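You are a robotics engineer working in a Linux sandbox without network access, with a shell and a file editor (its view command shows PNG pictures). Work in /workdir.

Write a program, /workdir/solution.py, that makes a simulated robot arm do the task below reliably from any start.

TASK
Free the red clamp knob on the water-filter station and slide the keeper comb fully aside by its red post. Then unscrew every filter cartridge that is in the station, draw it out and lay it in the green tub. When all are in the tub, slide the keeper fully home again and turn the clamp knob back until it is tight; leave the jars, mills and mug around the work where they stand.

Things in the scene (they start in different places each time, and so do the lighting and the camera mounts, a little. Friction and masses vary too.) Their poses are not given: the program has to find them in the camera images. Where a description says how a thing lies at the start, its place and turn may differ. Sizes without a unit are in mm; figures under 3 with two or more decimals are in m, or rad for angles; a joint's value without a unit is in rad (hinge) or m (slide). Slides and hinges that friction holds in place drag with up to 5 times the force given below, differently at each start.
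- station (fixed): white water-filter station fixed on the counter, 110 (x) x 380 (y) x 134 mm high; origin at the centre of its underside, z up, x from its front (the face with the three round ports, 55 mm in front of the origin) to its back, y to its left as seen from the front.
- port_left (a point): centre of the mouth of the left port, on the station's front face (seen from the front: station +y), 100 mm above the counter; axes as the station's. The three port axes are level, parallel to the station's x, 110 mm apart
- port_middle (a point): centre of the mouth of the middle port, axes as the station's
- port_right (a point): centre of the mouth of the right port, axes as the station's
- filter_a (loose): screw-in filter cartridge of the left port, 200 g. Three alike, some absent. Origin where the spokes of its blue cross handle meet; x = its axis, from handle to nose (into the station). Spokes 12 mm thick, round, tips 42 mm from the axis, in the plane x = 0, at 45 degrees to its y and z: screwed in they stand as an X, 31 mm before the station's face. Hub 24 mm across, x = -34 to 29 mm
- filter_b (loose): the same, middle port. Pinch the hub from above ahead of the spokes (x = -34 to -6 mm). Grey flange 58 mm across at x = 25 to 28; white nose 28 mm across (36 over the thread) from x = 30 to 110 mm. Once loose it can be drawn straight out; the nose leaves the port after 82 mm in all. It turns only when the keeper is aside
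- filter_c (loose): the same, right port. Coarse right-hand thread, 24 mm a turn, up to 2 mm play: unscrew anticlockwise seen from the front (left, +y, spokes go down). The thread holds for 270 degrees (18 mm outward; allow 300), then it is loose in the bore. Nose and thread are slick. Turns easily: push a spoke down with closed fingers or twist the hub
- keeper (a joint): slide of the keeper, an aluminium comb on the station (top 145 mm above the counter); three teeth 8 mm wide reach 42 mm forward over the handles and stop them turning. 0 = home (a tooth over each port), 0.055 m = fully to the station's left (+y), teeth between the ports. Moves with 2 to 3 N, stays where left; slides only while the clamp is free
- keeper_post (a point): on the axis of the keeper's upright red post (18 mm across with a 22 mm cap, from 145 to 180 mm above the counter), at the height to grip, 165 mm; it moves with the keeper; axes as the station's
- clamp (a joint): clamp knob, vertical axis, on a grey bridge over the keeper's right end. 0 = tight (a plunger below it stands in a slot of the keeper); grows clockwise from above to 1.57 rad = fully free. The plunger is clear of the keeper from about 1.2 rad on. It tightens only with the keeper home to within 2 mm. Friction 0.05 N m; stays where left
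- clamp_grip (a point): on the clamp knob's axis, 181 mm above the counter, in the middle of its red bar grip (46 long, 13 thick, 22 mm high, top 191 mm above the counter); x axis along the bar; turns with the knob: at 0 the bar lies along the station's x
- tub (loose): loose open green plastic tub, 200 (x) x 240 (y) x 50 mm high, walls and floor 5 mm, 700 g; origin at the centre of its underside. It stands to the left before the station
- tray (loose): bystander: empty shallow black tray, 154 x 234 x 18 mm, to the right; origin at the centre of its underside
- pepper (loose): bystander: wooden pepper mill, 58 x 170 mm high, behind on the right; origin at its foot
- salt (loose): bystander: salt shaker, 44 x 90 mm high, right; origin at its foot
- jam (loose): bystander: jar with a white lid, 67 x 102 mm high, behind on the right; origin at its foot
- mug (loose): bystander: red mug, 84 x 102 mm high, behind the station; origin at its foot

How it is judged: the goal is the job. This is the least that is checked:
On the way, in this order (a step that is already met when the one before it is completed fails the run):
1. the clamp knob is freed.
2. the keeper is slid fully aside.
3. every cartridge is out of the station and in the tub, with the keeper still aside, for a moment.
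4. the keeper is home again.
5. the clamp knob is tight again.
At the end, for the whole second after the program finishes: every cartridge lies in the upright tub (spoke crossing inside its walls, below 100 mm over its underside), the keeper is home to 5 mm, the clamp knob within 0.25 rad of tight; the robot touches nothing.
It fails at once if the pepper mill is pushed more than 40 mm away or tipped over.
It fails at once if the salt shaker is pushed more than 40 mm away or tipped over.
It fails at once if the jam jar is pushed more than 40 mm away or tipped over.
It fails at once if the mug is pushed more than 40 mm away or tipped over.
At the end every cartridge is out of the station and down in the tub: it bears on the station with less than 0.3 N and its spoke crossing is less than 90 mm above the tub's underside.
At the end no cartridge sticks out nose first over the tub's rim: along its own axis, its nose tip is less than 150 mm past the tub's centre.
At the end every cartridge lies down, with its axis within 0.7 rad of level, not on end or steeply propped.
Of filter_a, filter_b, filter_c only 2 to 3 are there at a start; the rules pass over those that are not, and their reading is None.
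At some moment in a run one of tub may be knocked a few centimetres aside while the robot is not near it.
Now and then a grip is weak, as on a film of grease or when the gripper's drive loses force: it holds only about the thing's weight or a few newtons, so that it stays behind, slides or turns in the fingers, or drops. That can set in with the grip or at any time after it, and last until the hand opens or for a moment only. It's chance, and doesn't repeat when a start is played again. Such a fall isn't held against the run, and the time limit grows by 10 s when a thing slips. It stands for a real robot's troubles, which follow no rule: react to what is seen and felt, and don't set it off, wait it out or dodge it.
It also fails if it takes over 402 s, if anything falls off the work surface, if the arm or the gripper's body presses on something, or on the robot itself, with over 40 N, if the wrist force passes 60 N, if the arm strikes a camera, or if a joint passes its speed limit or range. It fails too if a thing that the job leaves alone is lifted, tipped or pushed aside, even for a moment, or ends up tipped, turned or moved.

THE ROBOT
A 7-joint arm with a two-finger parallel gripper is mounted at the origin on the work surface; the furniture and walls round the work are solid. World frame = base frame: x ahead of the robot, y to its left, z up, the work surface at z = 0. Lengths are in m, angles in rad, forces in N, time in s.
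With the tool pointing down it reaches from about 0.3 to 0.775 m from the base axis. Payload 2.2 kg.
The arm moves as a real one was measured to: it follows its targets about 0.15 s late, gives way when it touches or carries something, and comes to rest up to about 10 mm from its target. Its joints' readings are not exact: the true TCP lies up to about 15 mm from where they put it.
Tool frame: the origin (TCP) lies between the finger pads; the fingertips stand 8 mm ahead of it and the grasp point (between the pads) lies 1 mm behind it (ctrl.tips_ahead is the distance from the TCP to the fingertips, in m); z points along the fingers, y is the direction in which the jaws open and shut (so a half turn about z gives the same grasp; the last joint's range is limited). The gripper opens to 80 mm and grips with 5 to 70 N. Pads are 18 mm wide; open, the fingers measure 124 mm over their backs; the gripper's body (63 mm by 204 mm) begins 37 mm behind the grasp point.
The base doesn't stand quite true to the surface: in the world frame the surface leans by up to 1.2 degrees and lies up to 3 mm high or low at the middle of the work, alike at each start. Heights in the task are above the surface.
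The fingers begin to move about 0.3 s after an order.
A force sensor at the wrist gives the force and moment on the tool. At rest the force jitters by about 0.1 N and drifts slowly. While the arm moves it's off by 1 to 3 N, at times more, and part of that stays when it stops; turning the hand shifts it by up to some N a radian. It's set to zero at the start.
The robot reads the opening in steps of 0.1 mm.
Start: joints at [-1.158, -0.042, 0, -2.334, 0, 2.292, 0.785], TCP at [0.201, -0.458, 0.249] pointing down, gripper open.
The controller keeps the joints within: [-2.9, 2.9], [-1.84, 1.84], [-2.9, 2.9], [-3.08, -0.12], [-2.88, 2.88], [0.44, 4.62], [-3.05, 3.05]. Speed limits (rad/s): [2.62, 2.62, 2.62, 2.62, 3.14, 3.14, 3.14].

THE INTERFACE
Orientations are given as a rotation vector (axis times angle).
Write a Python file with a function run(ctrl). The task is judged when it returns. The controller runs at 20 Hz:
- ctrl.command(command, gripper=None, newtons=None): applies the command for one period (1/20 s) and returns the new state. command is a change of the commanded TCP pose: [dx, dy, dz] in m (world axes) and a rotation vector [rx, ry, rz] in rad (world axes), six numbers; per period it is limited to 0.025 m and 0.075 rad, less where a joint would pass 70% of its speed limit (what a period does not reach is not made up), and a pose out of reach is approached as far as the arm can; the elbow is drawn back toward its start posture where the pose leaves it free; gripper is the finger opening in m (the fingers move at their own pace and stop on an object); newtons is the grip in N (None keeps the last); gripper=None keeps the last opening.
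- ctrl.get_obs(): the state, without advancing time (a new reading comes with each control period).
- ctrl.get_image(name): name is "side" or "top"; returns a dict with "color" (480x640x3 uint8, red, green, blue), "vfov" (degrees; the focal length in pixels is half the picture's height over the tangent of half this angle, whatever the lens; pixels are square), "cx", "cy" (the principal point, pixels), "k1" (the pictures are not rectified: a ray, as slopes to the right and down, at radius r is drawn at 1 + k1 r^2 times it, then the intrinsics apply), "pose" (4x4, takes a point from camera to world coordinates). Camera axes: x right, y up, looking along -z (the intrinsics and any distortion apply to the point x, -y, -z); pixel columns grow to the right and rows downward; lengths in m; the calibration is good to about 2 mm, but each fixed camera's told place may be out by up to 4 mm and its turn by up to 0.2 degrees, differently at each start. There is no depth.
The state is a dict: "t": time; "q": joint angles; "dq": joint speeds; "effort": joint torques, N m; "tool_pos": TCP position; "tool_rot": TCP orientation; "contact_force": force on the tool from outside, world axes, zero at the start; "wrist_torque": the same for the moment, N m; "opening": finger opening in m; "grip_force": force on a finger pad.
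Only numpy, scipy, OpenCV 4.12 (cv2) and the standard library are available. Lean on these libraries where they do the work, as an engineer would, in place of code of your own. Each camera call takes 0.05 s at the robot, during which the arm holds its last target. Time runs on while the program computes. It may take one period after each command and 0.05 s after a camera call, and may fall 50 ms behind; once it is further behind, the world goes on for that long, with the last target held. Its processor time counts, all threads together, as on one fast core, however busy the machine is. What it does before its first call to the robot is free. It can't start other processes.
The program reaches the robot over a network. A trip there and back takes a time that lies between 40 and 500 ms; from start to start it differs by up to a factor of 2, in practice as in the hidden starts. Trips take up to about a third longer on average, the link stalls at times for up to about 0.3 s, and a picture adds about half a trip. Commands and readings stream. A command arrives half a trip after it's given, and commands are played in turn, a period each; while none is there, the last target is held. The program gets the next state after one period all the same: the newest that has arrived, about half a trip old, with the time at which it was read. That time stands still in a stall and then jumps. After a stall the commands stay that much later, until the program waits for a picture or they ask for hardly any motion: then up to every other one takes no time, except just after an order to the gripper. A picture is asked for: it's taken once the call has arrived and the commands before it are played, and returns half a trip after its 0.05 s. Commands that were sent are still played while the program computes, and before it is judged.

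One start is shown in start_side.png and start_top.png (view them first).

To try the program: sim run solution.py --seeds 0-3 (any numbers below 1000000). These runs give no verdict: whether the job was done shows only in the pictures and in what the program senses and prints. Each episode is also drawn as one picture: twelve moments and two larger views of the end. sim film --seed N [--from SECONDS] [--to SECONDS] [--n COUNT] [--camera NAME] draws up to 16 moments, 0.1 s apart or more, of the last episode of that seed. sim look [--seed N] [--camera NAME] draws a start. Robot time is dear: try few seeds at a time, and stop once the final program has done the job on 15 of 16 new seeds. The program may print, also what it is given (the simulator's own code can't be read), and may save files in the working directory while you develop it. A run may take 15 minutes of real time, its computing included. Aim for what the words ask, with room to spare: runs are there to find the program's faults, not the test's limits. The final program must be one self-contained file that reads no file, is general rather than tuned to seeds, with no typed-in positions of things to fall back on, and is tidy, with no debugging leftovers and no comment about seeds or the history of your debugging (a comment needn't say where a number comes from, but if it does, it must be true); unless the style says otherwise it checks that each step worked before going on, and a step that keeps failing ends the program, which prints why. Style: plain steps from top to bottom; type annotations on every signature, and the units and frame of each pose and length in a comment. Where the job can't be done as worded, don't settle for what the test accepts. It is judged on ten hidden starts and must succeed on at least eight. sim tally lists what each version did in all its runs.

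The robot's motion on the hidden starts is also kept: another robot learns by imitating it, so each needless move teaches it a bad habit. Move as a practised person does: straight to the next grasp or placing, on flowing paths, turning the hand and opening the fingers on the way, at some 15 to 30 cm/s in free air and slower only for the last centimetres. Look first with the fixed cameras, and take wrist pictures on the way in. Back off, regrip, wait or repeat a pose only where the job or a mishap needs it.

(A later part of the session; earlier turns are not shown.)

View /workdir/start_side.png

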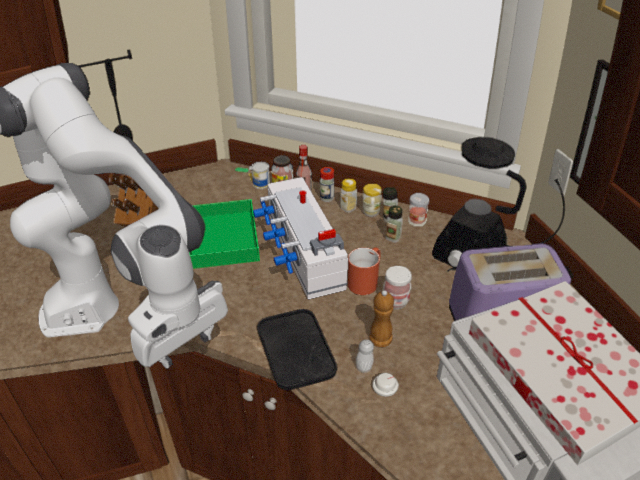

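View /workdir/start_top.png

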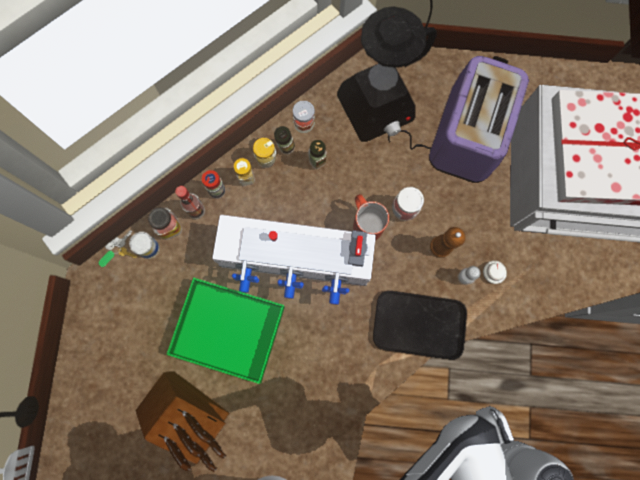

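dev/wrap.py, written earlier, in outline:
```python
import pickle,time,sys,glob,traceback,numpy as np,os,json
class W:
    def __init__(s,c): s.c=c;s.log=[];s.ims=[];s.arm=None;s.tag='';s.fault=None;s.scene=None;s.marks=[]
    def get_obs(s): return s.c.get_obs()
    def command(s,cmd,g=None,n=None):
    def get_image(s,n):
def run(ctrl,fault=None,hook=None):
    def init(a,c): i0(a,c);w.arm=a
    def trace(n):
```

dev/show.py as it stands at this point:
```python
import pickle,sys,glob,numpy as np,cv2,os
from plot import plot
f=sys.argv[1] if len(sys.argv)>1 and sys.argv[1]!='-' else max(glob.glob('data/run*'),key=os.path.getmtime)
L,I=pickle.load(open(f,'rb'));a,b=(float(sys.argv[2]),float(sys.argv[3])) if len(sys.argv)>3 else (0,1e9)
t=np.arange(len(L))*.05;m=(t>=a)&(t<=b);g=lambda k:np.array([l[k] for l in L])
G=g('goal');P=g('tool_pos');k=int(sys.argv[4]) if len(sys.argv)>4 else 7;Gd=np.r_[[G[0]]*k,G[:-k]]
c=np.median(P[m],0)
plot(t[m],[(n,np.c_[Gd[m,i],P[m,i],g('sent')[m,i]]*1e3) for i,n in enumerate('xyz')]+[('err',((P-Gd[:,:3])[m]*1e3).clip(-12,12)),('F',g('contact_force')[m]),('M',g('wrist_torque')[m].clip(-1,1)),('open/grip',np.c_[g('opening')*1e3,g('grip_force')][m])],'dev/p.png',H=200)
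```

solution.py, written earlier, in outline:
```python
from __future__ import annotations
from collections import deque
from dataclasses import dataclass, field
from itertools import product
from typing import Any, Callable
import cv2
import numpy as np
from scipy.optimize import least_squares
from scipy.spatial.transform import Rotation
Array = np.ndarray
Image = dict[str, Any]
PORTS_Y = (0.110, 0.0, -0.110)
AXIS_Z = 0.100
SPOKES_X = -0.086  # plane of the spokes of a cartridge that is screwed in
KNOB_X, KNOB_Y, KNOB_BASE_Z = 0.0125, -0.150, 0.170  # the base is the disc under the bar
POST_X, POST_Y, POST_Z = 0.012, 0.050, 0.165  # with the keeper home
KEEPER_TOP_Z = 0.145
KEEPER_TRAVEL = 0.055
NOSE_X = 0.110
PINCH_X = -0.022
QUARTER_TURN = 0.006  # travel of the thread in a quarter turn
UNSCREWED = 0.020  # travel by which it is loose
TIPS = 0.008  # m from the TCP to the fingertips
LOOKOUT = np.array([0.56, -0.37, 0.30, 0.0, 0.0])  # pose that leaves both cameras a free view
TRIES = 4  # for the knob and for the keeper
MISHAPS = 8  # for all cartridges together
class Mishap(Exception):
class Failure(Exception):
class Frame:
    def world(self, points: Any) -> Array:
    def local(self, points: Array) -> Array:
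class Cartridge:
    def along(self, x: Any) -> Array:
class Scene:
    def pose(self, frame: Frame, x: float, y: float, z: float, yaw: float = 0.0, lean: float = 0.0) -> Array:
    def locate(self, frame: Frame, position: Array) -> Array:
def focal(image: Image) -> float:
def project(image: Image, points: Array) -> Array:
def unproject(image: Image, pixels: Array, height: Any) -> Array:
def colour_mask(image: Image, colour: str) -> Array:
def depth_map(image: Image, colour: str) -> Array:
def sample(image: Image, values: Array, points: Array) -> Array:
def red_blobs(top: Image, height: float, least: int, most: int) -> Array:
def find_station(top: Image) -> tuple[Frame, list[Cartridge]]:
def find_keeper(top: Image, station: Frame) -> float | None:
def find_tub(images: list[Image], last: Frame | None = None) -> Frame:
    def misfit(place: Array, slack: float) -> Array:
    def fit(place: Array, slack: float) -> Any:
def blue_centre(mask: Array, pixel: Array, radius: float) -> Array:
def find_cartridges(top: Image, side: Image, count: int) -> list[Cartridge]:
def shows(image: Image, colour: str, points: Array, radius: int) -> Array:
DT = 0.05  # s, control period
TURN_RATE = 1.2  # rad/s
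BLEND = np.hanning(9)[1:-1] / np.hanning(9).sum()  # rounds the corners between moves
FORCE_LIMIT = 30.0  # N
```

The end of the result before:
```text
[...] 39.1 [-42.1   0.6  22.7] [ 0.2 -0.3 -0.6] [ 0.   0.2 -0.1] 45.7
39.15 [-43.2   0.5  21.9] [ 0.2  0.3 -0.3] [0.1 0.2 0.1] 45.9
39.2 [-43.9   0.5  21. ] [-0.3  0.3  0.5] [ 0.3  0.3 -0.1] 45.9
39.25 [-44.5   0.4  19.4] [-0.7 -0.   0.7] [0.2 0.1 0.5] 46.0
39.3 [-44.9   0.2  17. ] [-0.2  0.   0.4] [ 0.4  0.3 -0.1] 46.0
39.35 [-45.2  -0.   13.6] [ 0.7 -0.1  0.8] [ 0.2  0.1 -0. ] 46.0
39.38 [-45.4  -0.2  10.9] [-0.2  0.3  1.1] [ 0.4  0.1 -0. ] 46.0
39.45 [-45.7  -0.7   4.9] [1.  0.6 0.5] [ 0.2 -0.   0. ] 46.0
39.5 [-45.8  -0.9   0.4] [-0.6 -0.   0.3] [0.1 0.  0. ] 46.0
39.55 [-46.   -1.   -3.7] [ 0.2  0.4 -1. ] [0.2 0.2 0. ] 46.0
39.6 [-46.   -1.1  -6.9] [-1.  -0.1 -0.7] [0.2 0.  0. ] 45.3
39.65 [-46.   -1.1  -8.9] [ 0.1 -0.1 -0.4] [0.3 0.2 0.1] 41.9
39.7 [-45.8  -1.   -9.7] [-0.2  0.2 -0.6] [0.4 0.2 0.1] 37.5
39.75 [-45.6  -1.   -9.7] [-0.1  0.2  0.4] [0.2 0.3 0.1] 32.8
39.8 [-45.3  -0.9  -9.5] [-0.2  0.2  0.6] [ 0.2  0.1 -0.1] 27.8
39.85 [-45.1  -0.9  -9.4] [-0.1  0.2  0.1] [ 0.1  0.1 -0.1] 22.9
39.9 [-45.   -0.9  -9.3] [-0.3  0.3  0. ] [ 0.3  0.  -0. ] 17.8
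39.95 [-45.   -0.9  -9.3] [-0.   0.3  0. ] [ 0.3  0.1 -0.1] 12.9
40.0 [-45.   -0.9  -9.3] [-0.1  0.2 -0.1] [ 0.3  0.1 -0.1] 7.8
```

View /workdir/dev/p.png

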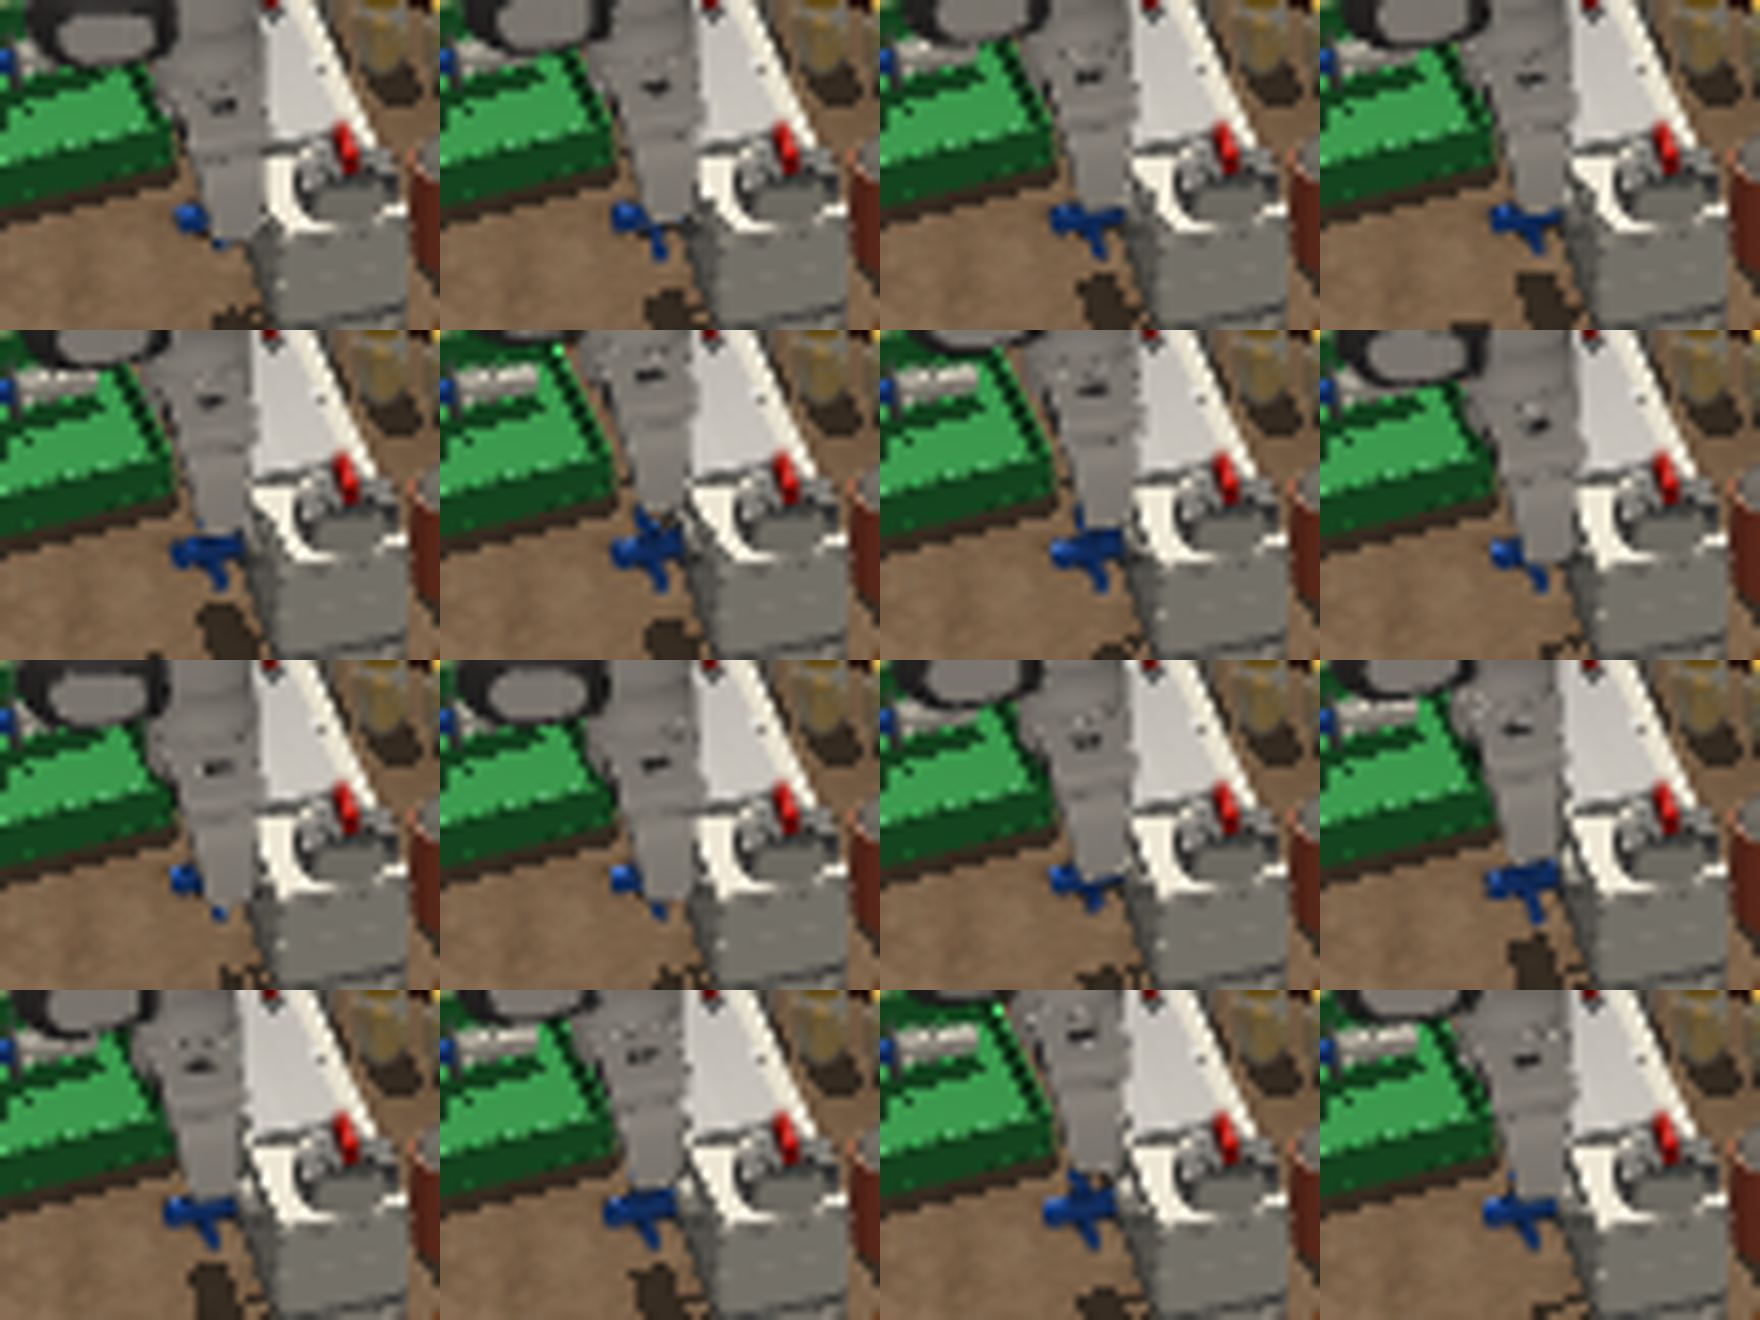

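```bash
cd /workdir; cat > dev/exp.py <<'E'
import sys,numpy as np;sys.path.insert(0,'/workdir/dev')
import wrap
def hook(m,w):
    def empty(arm,scene):
        st=scene.station
        for c,(hend,dw) in zip(scene.waiting,((.011,.1),(.011,.8),(.005,.4))):
            def T(out,l,u): return scene.pose(st,m.SPOKES_X-out+.003,c.port_y+l,m.AXIS_Z+u+m.TIPS)
            arm.squeeze(30);w.tag='unscrew'
            arm.move(T(0,.014,.09))
            for k in range(4):
                o=.006*k if k else .001
                if k==0: arm.move(T(o,.014,.036),.1)
                else:
                    arm.move(T(o,-.026,.06),.15);arm.move(T(o,-.026,.028),.07);arm.move(T(o,-.017,.019),.06);arm.move(T(o,.014,.019),.06)
                arm.move(T(o,.023,hend),.04);arm.wait(dw+.2)
                arm.move(T(o,.023,.05),.08);arm.move(T(o,.03,.11),.15);w.tag=f'{c.port_y} {k}';arm.look('side');w.tag='unscrew'
            arm.move(T(o,0,.11));w.tag='x';arm.step()
        raise m.Failure('end')
    m.empty_station=empty
def run(ctrl): wrap.run(ctrl,hook=hook)
E
sim run dev/exp.py --seeds 3
cat > dev/ang.py <<'E'
import pickle,sys,glob,os,numpy as np,cv2
sys.path.insert(0,'.');import solution as S
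f=max(glob.glob('data/run*'),key=os.path.getmtime);L,I=pickle.load(open(f,'rb'));o=[]
for im in I:
    if im['name']!='side' or ' ' not in im['tag']: continue
    py=float(im['tag'].split()[0]);st=S.Frame(*im['scene']['st']);B=cv2.GaussianBlur(S.colour_mask(im,'blue').astype(np.float32),(0,0),.8);best=(-1,)
    for th in np.radians(np.arange(0,90,3)):
        P=np.array([[0,r*np.sin(th+k*np.pi/2),r*np.cos(th+k*np.pi/2)] for k in range(4) for r in(.018,.024,.03,.036,.04)]+[[x,0,z] for x in(-.031,-.02,.012) for z in(-.008,.008)]+[[0,r*np.sin(th+k*np.pi/2),r*np.cos(th+k*np.pi/2)] for k in range(4) for r in(.05,)]+[[-.04,0,0]]);W=np.r_[np.ones(26),-np.ones(5)]
        offs=np.array([[-x,0,z] for x in np.arange(-.004,.03,.001) for z in np.arange(-.008,.008,.002)])
        Q=st.world((P[None]+offs[:,None]+[S.SPOKES_X,py,.1]).reshape(-1,3)).reshape(len(offs),-1,3);sc=S.sample(im,B,Q)@W
        if sc.max()>best[0]: best=(sc.max(),np.degrees(th),offs[sc.argmax()]*1e3)
    print(im['tag'],best);u,v=S.project(im,st.world([S.SPOKES_X-.01,py,.1])).astype(int)
    c=cv2.resize(im['color'][v-28:v+28,u-32:u+32,::-1],None,fx=6,fy=6,interpolation=cv2.INTER_CUBIC);o.append(cv2.convertScaleAbs(c,alpha=1.6))
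cv2.imwrite('dev/i_side.png',np.vstack([np.hstack(o[i:i+4]) for i in range(0,len(o),4)]))
E
python3 dev/ang.py; python3 dev/show.py - 14 65 7
```

View /workdir/dev/i_side.png

View /workdir/dev/p.png

```text
seed 3: ran (66.08 s, 0.05 s of it while the program computed)
  peaks (forces smoothed over 0.04 s; joint_speed as a share of its limit): {'wrist_N': 29.36, 'joint_speed': 0.36}
  printed:
      twist_knob 4.8-6.7 F6 yaw -1.548 open 12.9
      free_knob 0.0-7.6 F16 shift [ 1.6872 -3.6279  5.9654] rise 0.0000
      slide_keeper 10.4-14.1 F22 shift [ 1.6748 -2.3884  5.9654] rise 0.0160
    stopped: end
    /workdir/data/run22659105.pkl
seed 3 drawn, picture: /workdir/pics/film_14_3.png
1 run
0.11 0 (np.float64(21.18707021245791), np.float64(75.0), array([ 2.,  0., -4.]))
0.11 1 (np.float64(21.510841471943422), np.float64(66.0), array([-4.,  0., -8.]))
0.11 2 (np.float64(21.574563088754076), np.float64(75.0), array([-9.,  0., -6.]))
0.11 3 (np.float64(21.89056507951318), np.float64(63.0), array([-15.,   0.,  -8.]))
0.0 0 (np.float64(21.871030465350486), np.float64(75.0), array([ 1.,  0., -4.]))
0.0 1 (np.float64(22.983779447662528), np.float64(66.0), array([-4.,  0., -6.]))
0.0 2 (np.float64(23.06912383507006), np.float64(78.0), array([-10.,   0.,  -6.]))
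0.0 3 (np.float64(23.157822831650265), np.float64(63.0), array([-16.,   0.,  -8.]))
-0.11 0 (np.float64(23.694411799893714), np.float64(78.0), array([ 1.,  0., -8.]))
-0.11 1 (np.float64(23.532961370116027), np.float64(69.0), array([-4.,  0., -8.]))
-0.11 2 (np.float64(23.852216141065583), np.float64(84.0), array([-10.,   0.,  -8.]))
-0.11 3 (np.float64(23.0477003931519), np.float64(57.00000000000001), array([-17.,   0.,  -4.]))
```

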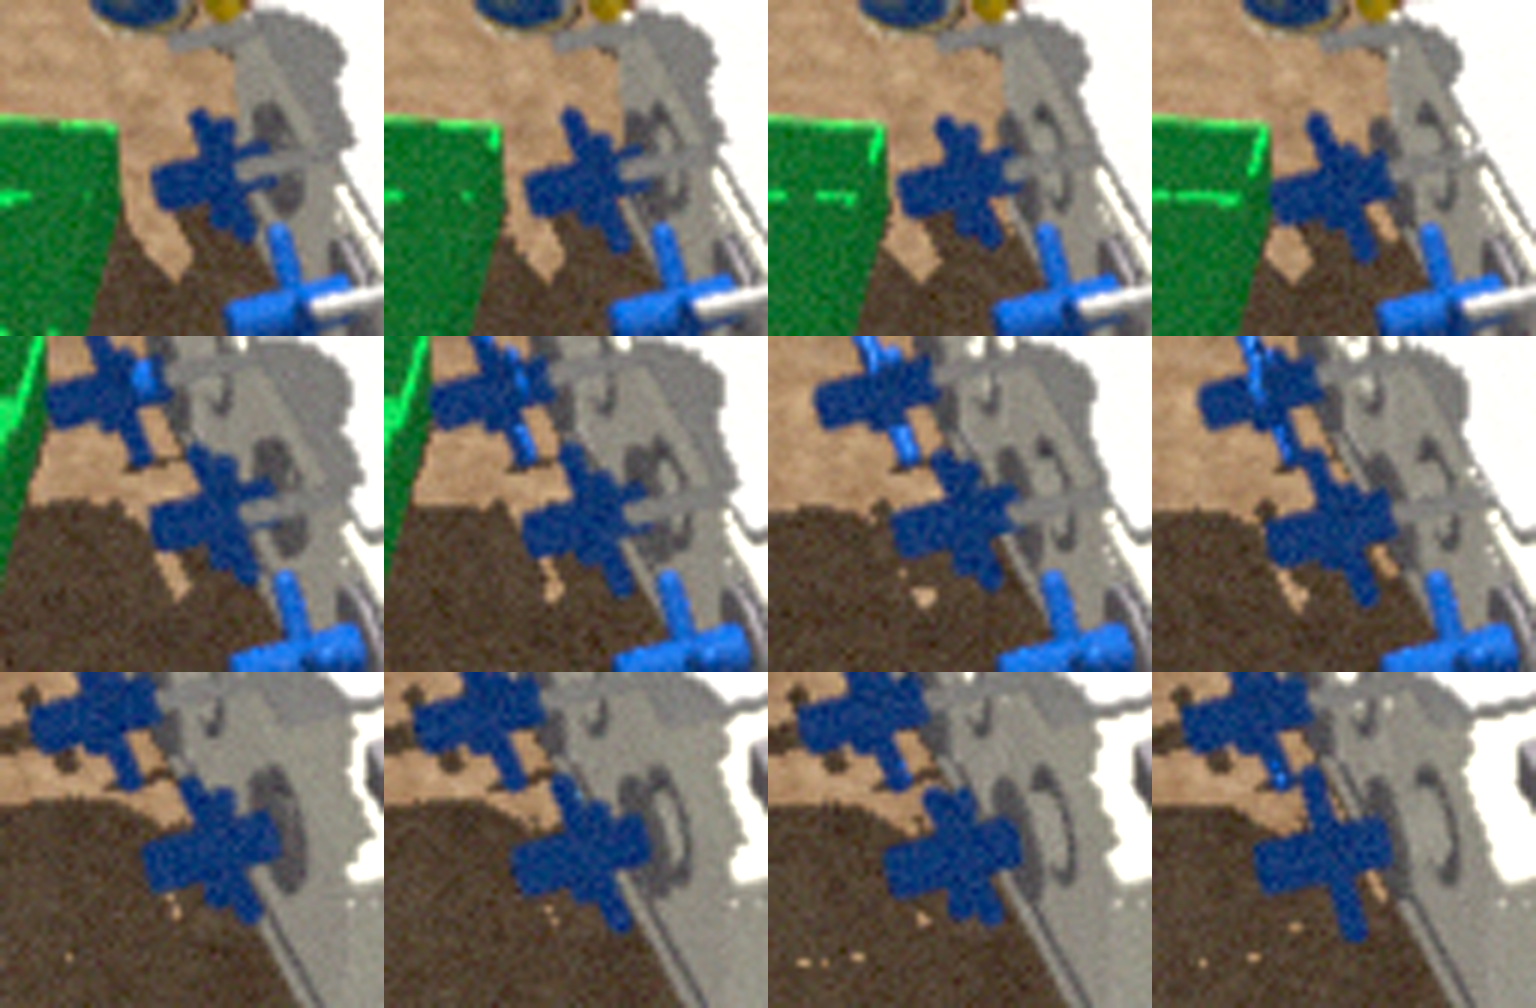

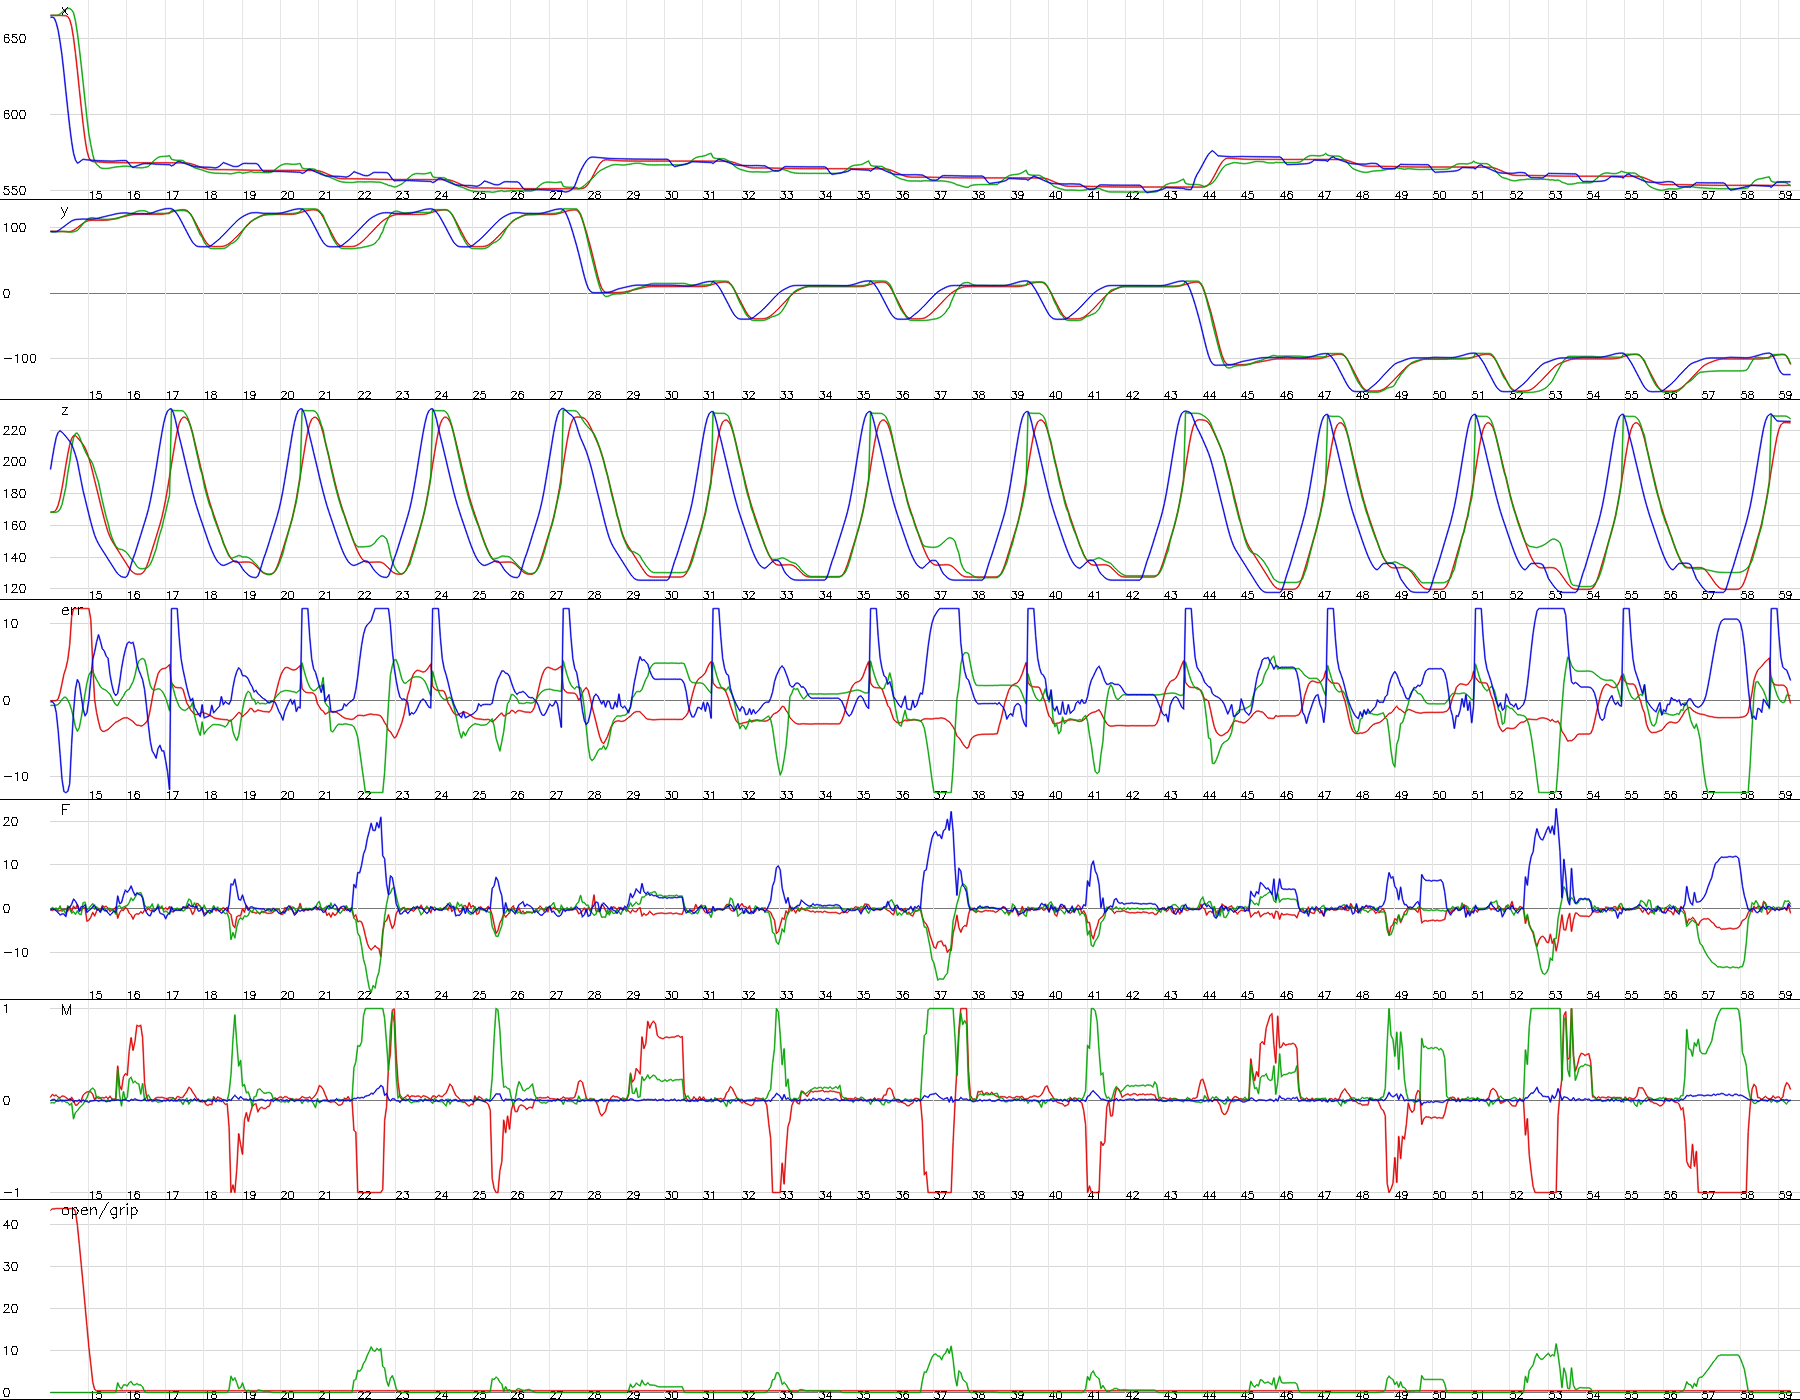

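```bash
cd /workdir; cat > dev/fit2.py <<'E'
import pickle,sys,numpy as np
sys.path.insert(0,'.');import solution as S
np.set_printoptions(precision=2,suppress=True,linewidth=170)
AA=[];BB=[]
for f in sys.argv[1:]:
    L,I=pickle.load(open(f,'rb'));g=lambda k:np.array([l[k] for l in L]);P,G,Se,pl,F,t=g('tool_pos'),g('goal')[:,:3],g('sent'),g('play'),g('contact_force'),g('t')
    C=[]
    for q in g('q'):
        J=S.jacobian(q);C.append((J@np.linalg.inv(S.JOINT_STIFFNESS+J.T@S.TOOL_STIFFNESS@J))[:3])
    C=np.array(C);v=np.diff(G,axis=0,prepend=G[:1])/.05;a=np.diff(v,axis=0,prepend=v[:1])/.05
    ok=np.convolve(np.linalg.norm(F,axis=1)>3.5,np.ones(13),'same')==0
    for i in I: ok[max(i['k']-10,0):i['k']+12]=False
    ok&=np.isin(g('tag'),['unscrew','pinch','free_knob','','tighten_knob']);ok&=np.convolve(np.linalg.norm(v,axis=1)>.17,np.ones(13),'same')==0
    ok&=g('grip_force')<1;ok[-15:]=False
    # local delay by segments
    A=[];B=[];ds=[]
    for s in range(0,len(L)-60,50):
        i=np.arange(s,s+50);i=i[ok[i]];i=i[ok[i+7]]
        if len(i)<12: continue
        at=lambda d:np.array([np.interp(i+d,np.arange(len(P)),P[:,k]) for k in range(3)]).T
        d=min(np.arange(5,14,.25),key=lambda d:((at(d)-G[i])**2).sum());ds.append(d)
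        E=np.eye(3)[None]
        A.append(np.concatenate([C[i+7]*pl[i,None,:],C[i+7][:,:,[0,1,3,5]],a[i,:,None]*E*1e-3],2)*1e3);B.append(np.c_[Se[i]-at(d),G[i]-at(d)]*1e3)
    A=np.concatenate(A);B=np.concatenate(B);AA.append(A);BB.append(B)
    def fit(A,B):
        x0=np.r_[S.FRICTION,S.SAG[0]*2,S.SAG[[1,3,5]],0,0,0];A=A.reshape(-1,14);b=B[:,:3].ravel();lam=4*np.diag([1,1,1,1,3,1,10,1,1,1,1,.1,.1,.1])
        x=x0+np.linalg.lstsq(np.r_[A,lam],np.r_[b-A@x0,np.zeros(14)],rcond=None)[0];print(x,'was',B[:,3:].mean(0),np.sqrt((B[:,3:]**2).mean(0)),'now',(b-A@x).reshape(-1,3).std(0),len(B))
    print(f,np.median(ds),end=' ');fit(A,B)
fit(np.concatenate(AA),np.concatenate(BB))
E
python3 dev/fit2.py data/run22659105.pkl data/run22634618.pkl data/run22628898.pkl
```

```text
data/run22659105.pkl 7.0 [-0.26  1.75  0.36  0.29  0.88  1.04  0.35  0.65 -0.84  1.14 -0.07 -0.35  2.85  2.64] was [ 2.03 -0.46 -0.24] [2.62 1.51 1.27] now [0.79 0.72 0.99] 76
data/run22634618.pkl 7.25 [-0.6   2.01  0.06  0.61  1.13  0.51  0.34  0.5  -1.46  2.46  0.83 -1.24  3.71  5.35] was [ 4.25 -0.74  0.14] [4.93 1.96 1.94] now [1.85 0.95 1.77] 327
data/run22628898.pkl 10.125 [ -3.27   1.56   4.44   1.1    6.9    4.8   -0.78  -3.2  -12.34  -5.33  27.63   4.31  -9.54 -26.18] was [  0.12  -2.77 -18.7 ] [ 3.47  7.74 24.14] now [ 6.36  5.28 13.  ] 791
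[ -2.82   1.18   4.75   0.25   6.21   3.49   0.08  -1.35 -11.61  -3.98  24.87  -1.19  -1.23 -11.57] was [  1.38  -2.07 -12.37] [ 3.88  6.39 19.67] now [ 6.3   5.23 12.08] 1194
```

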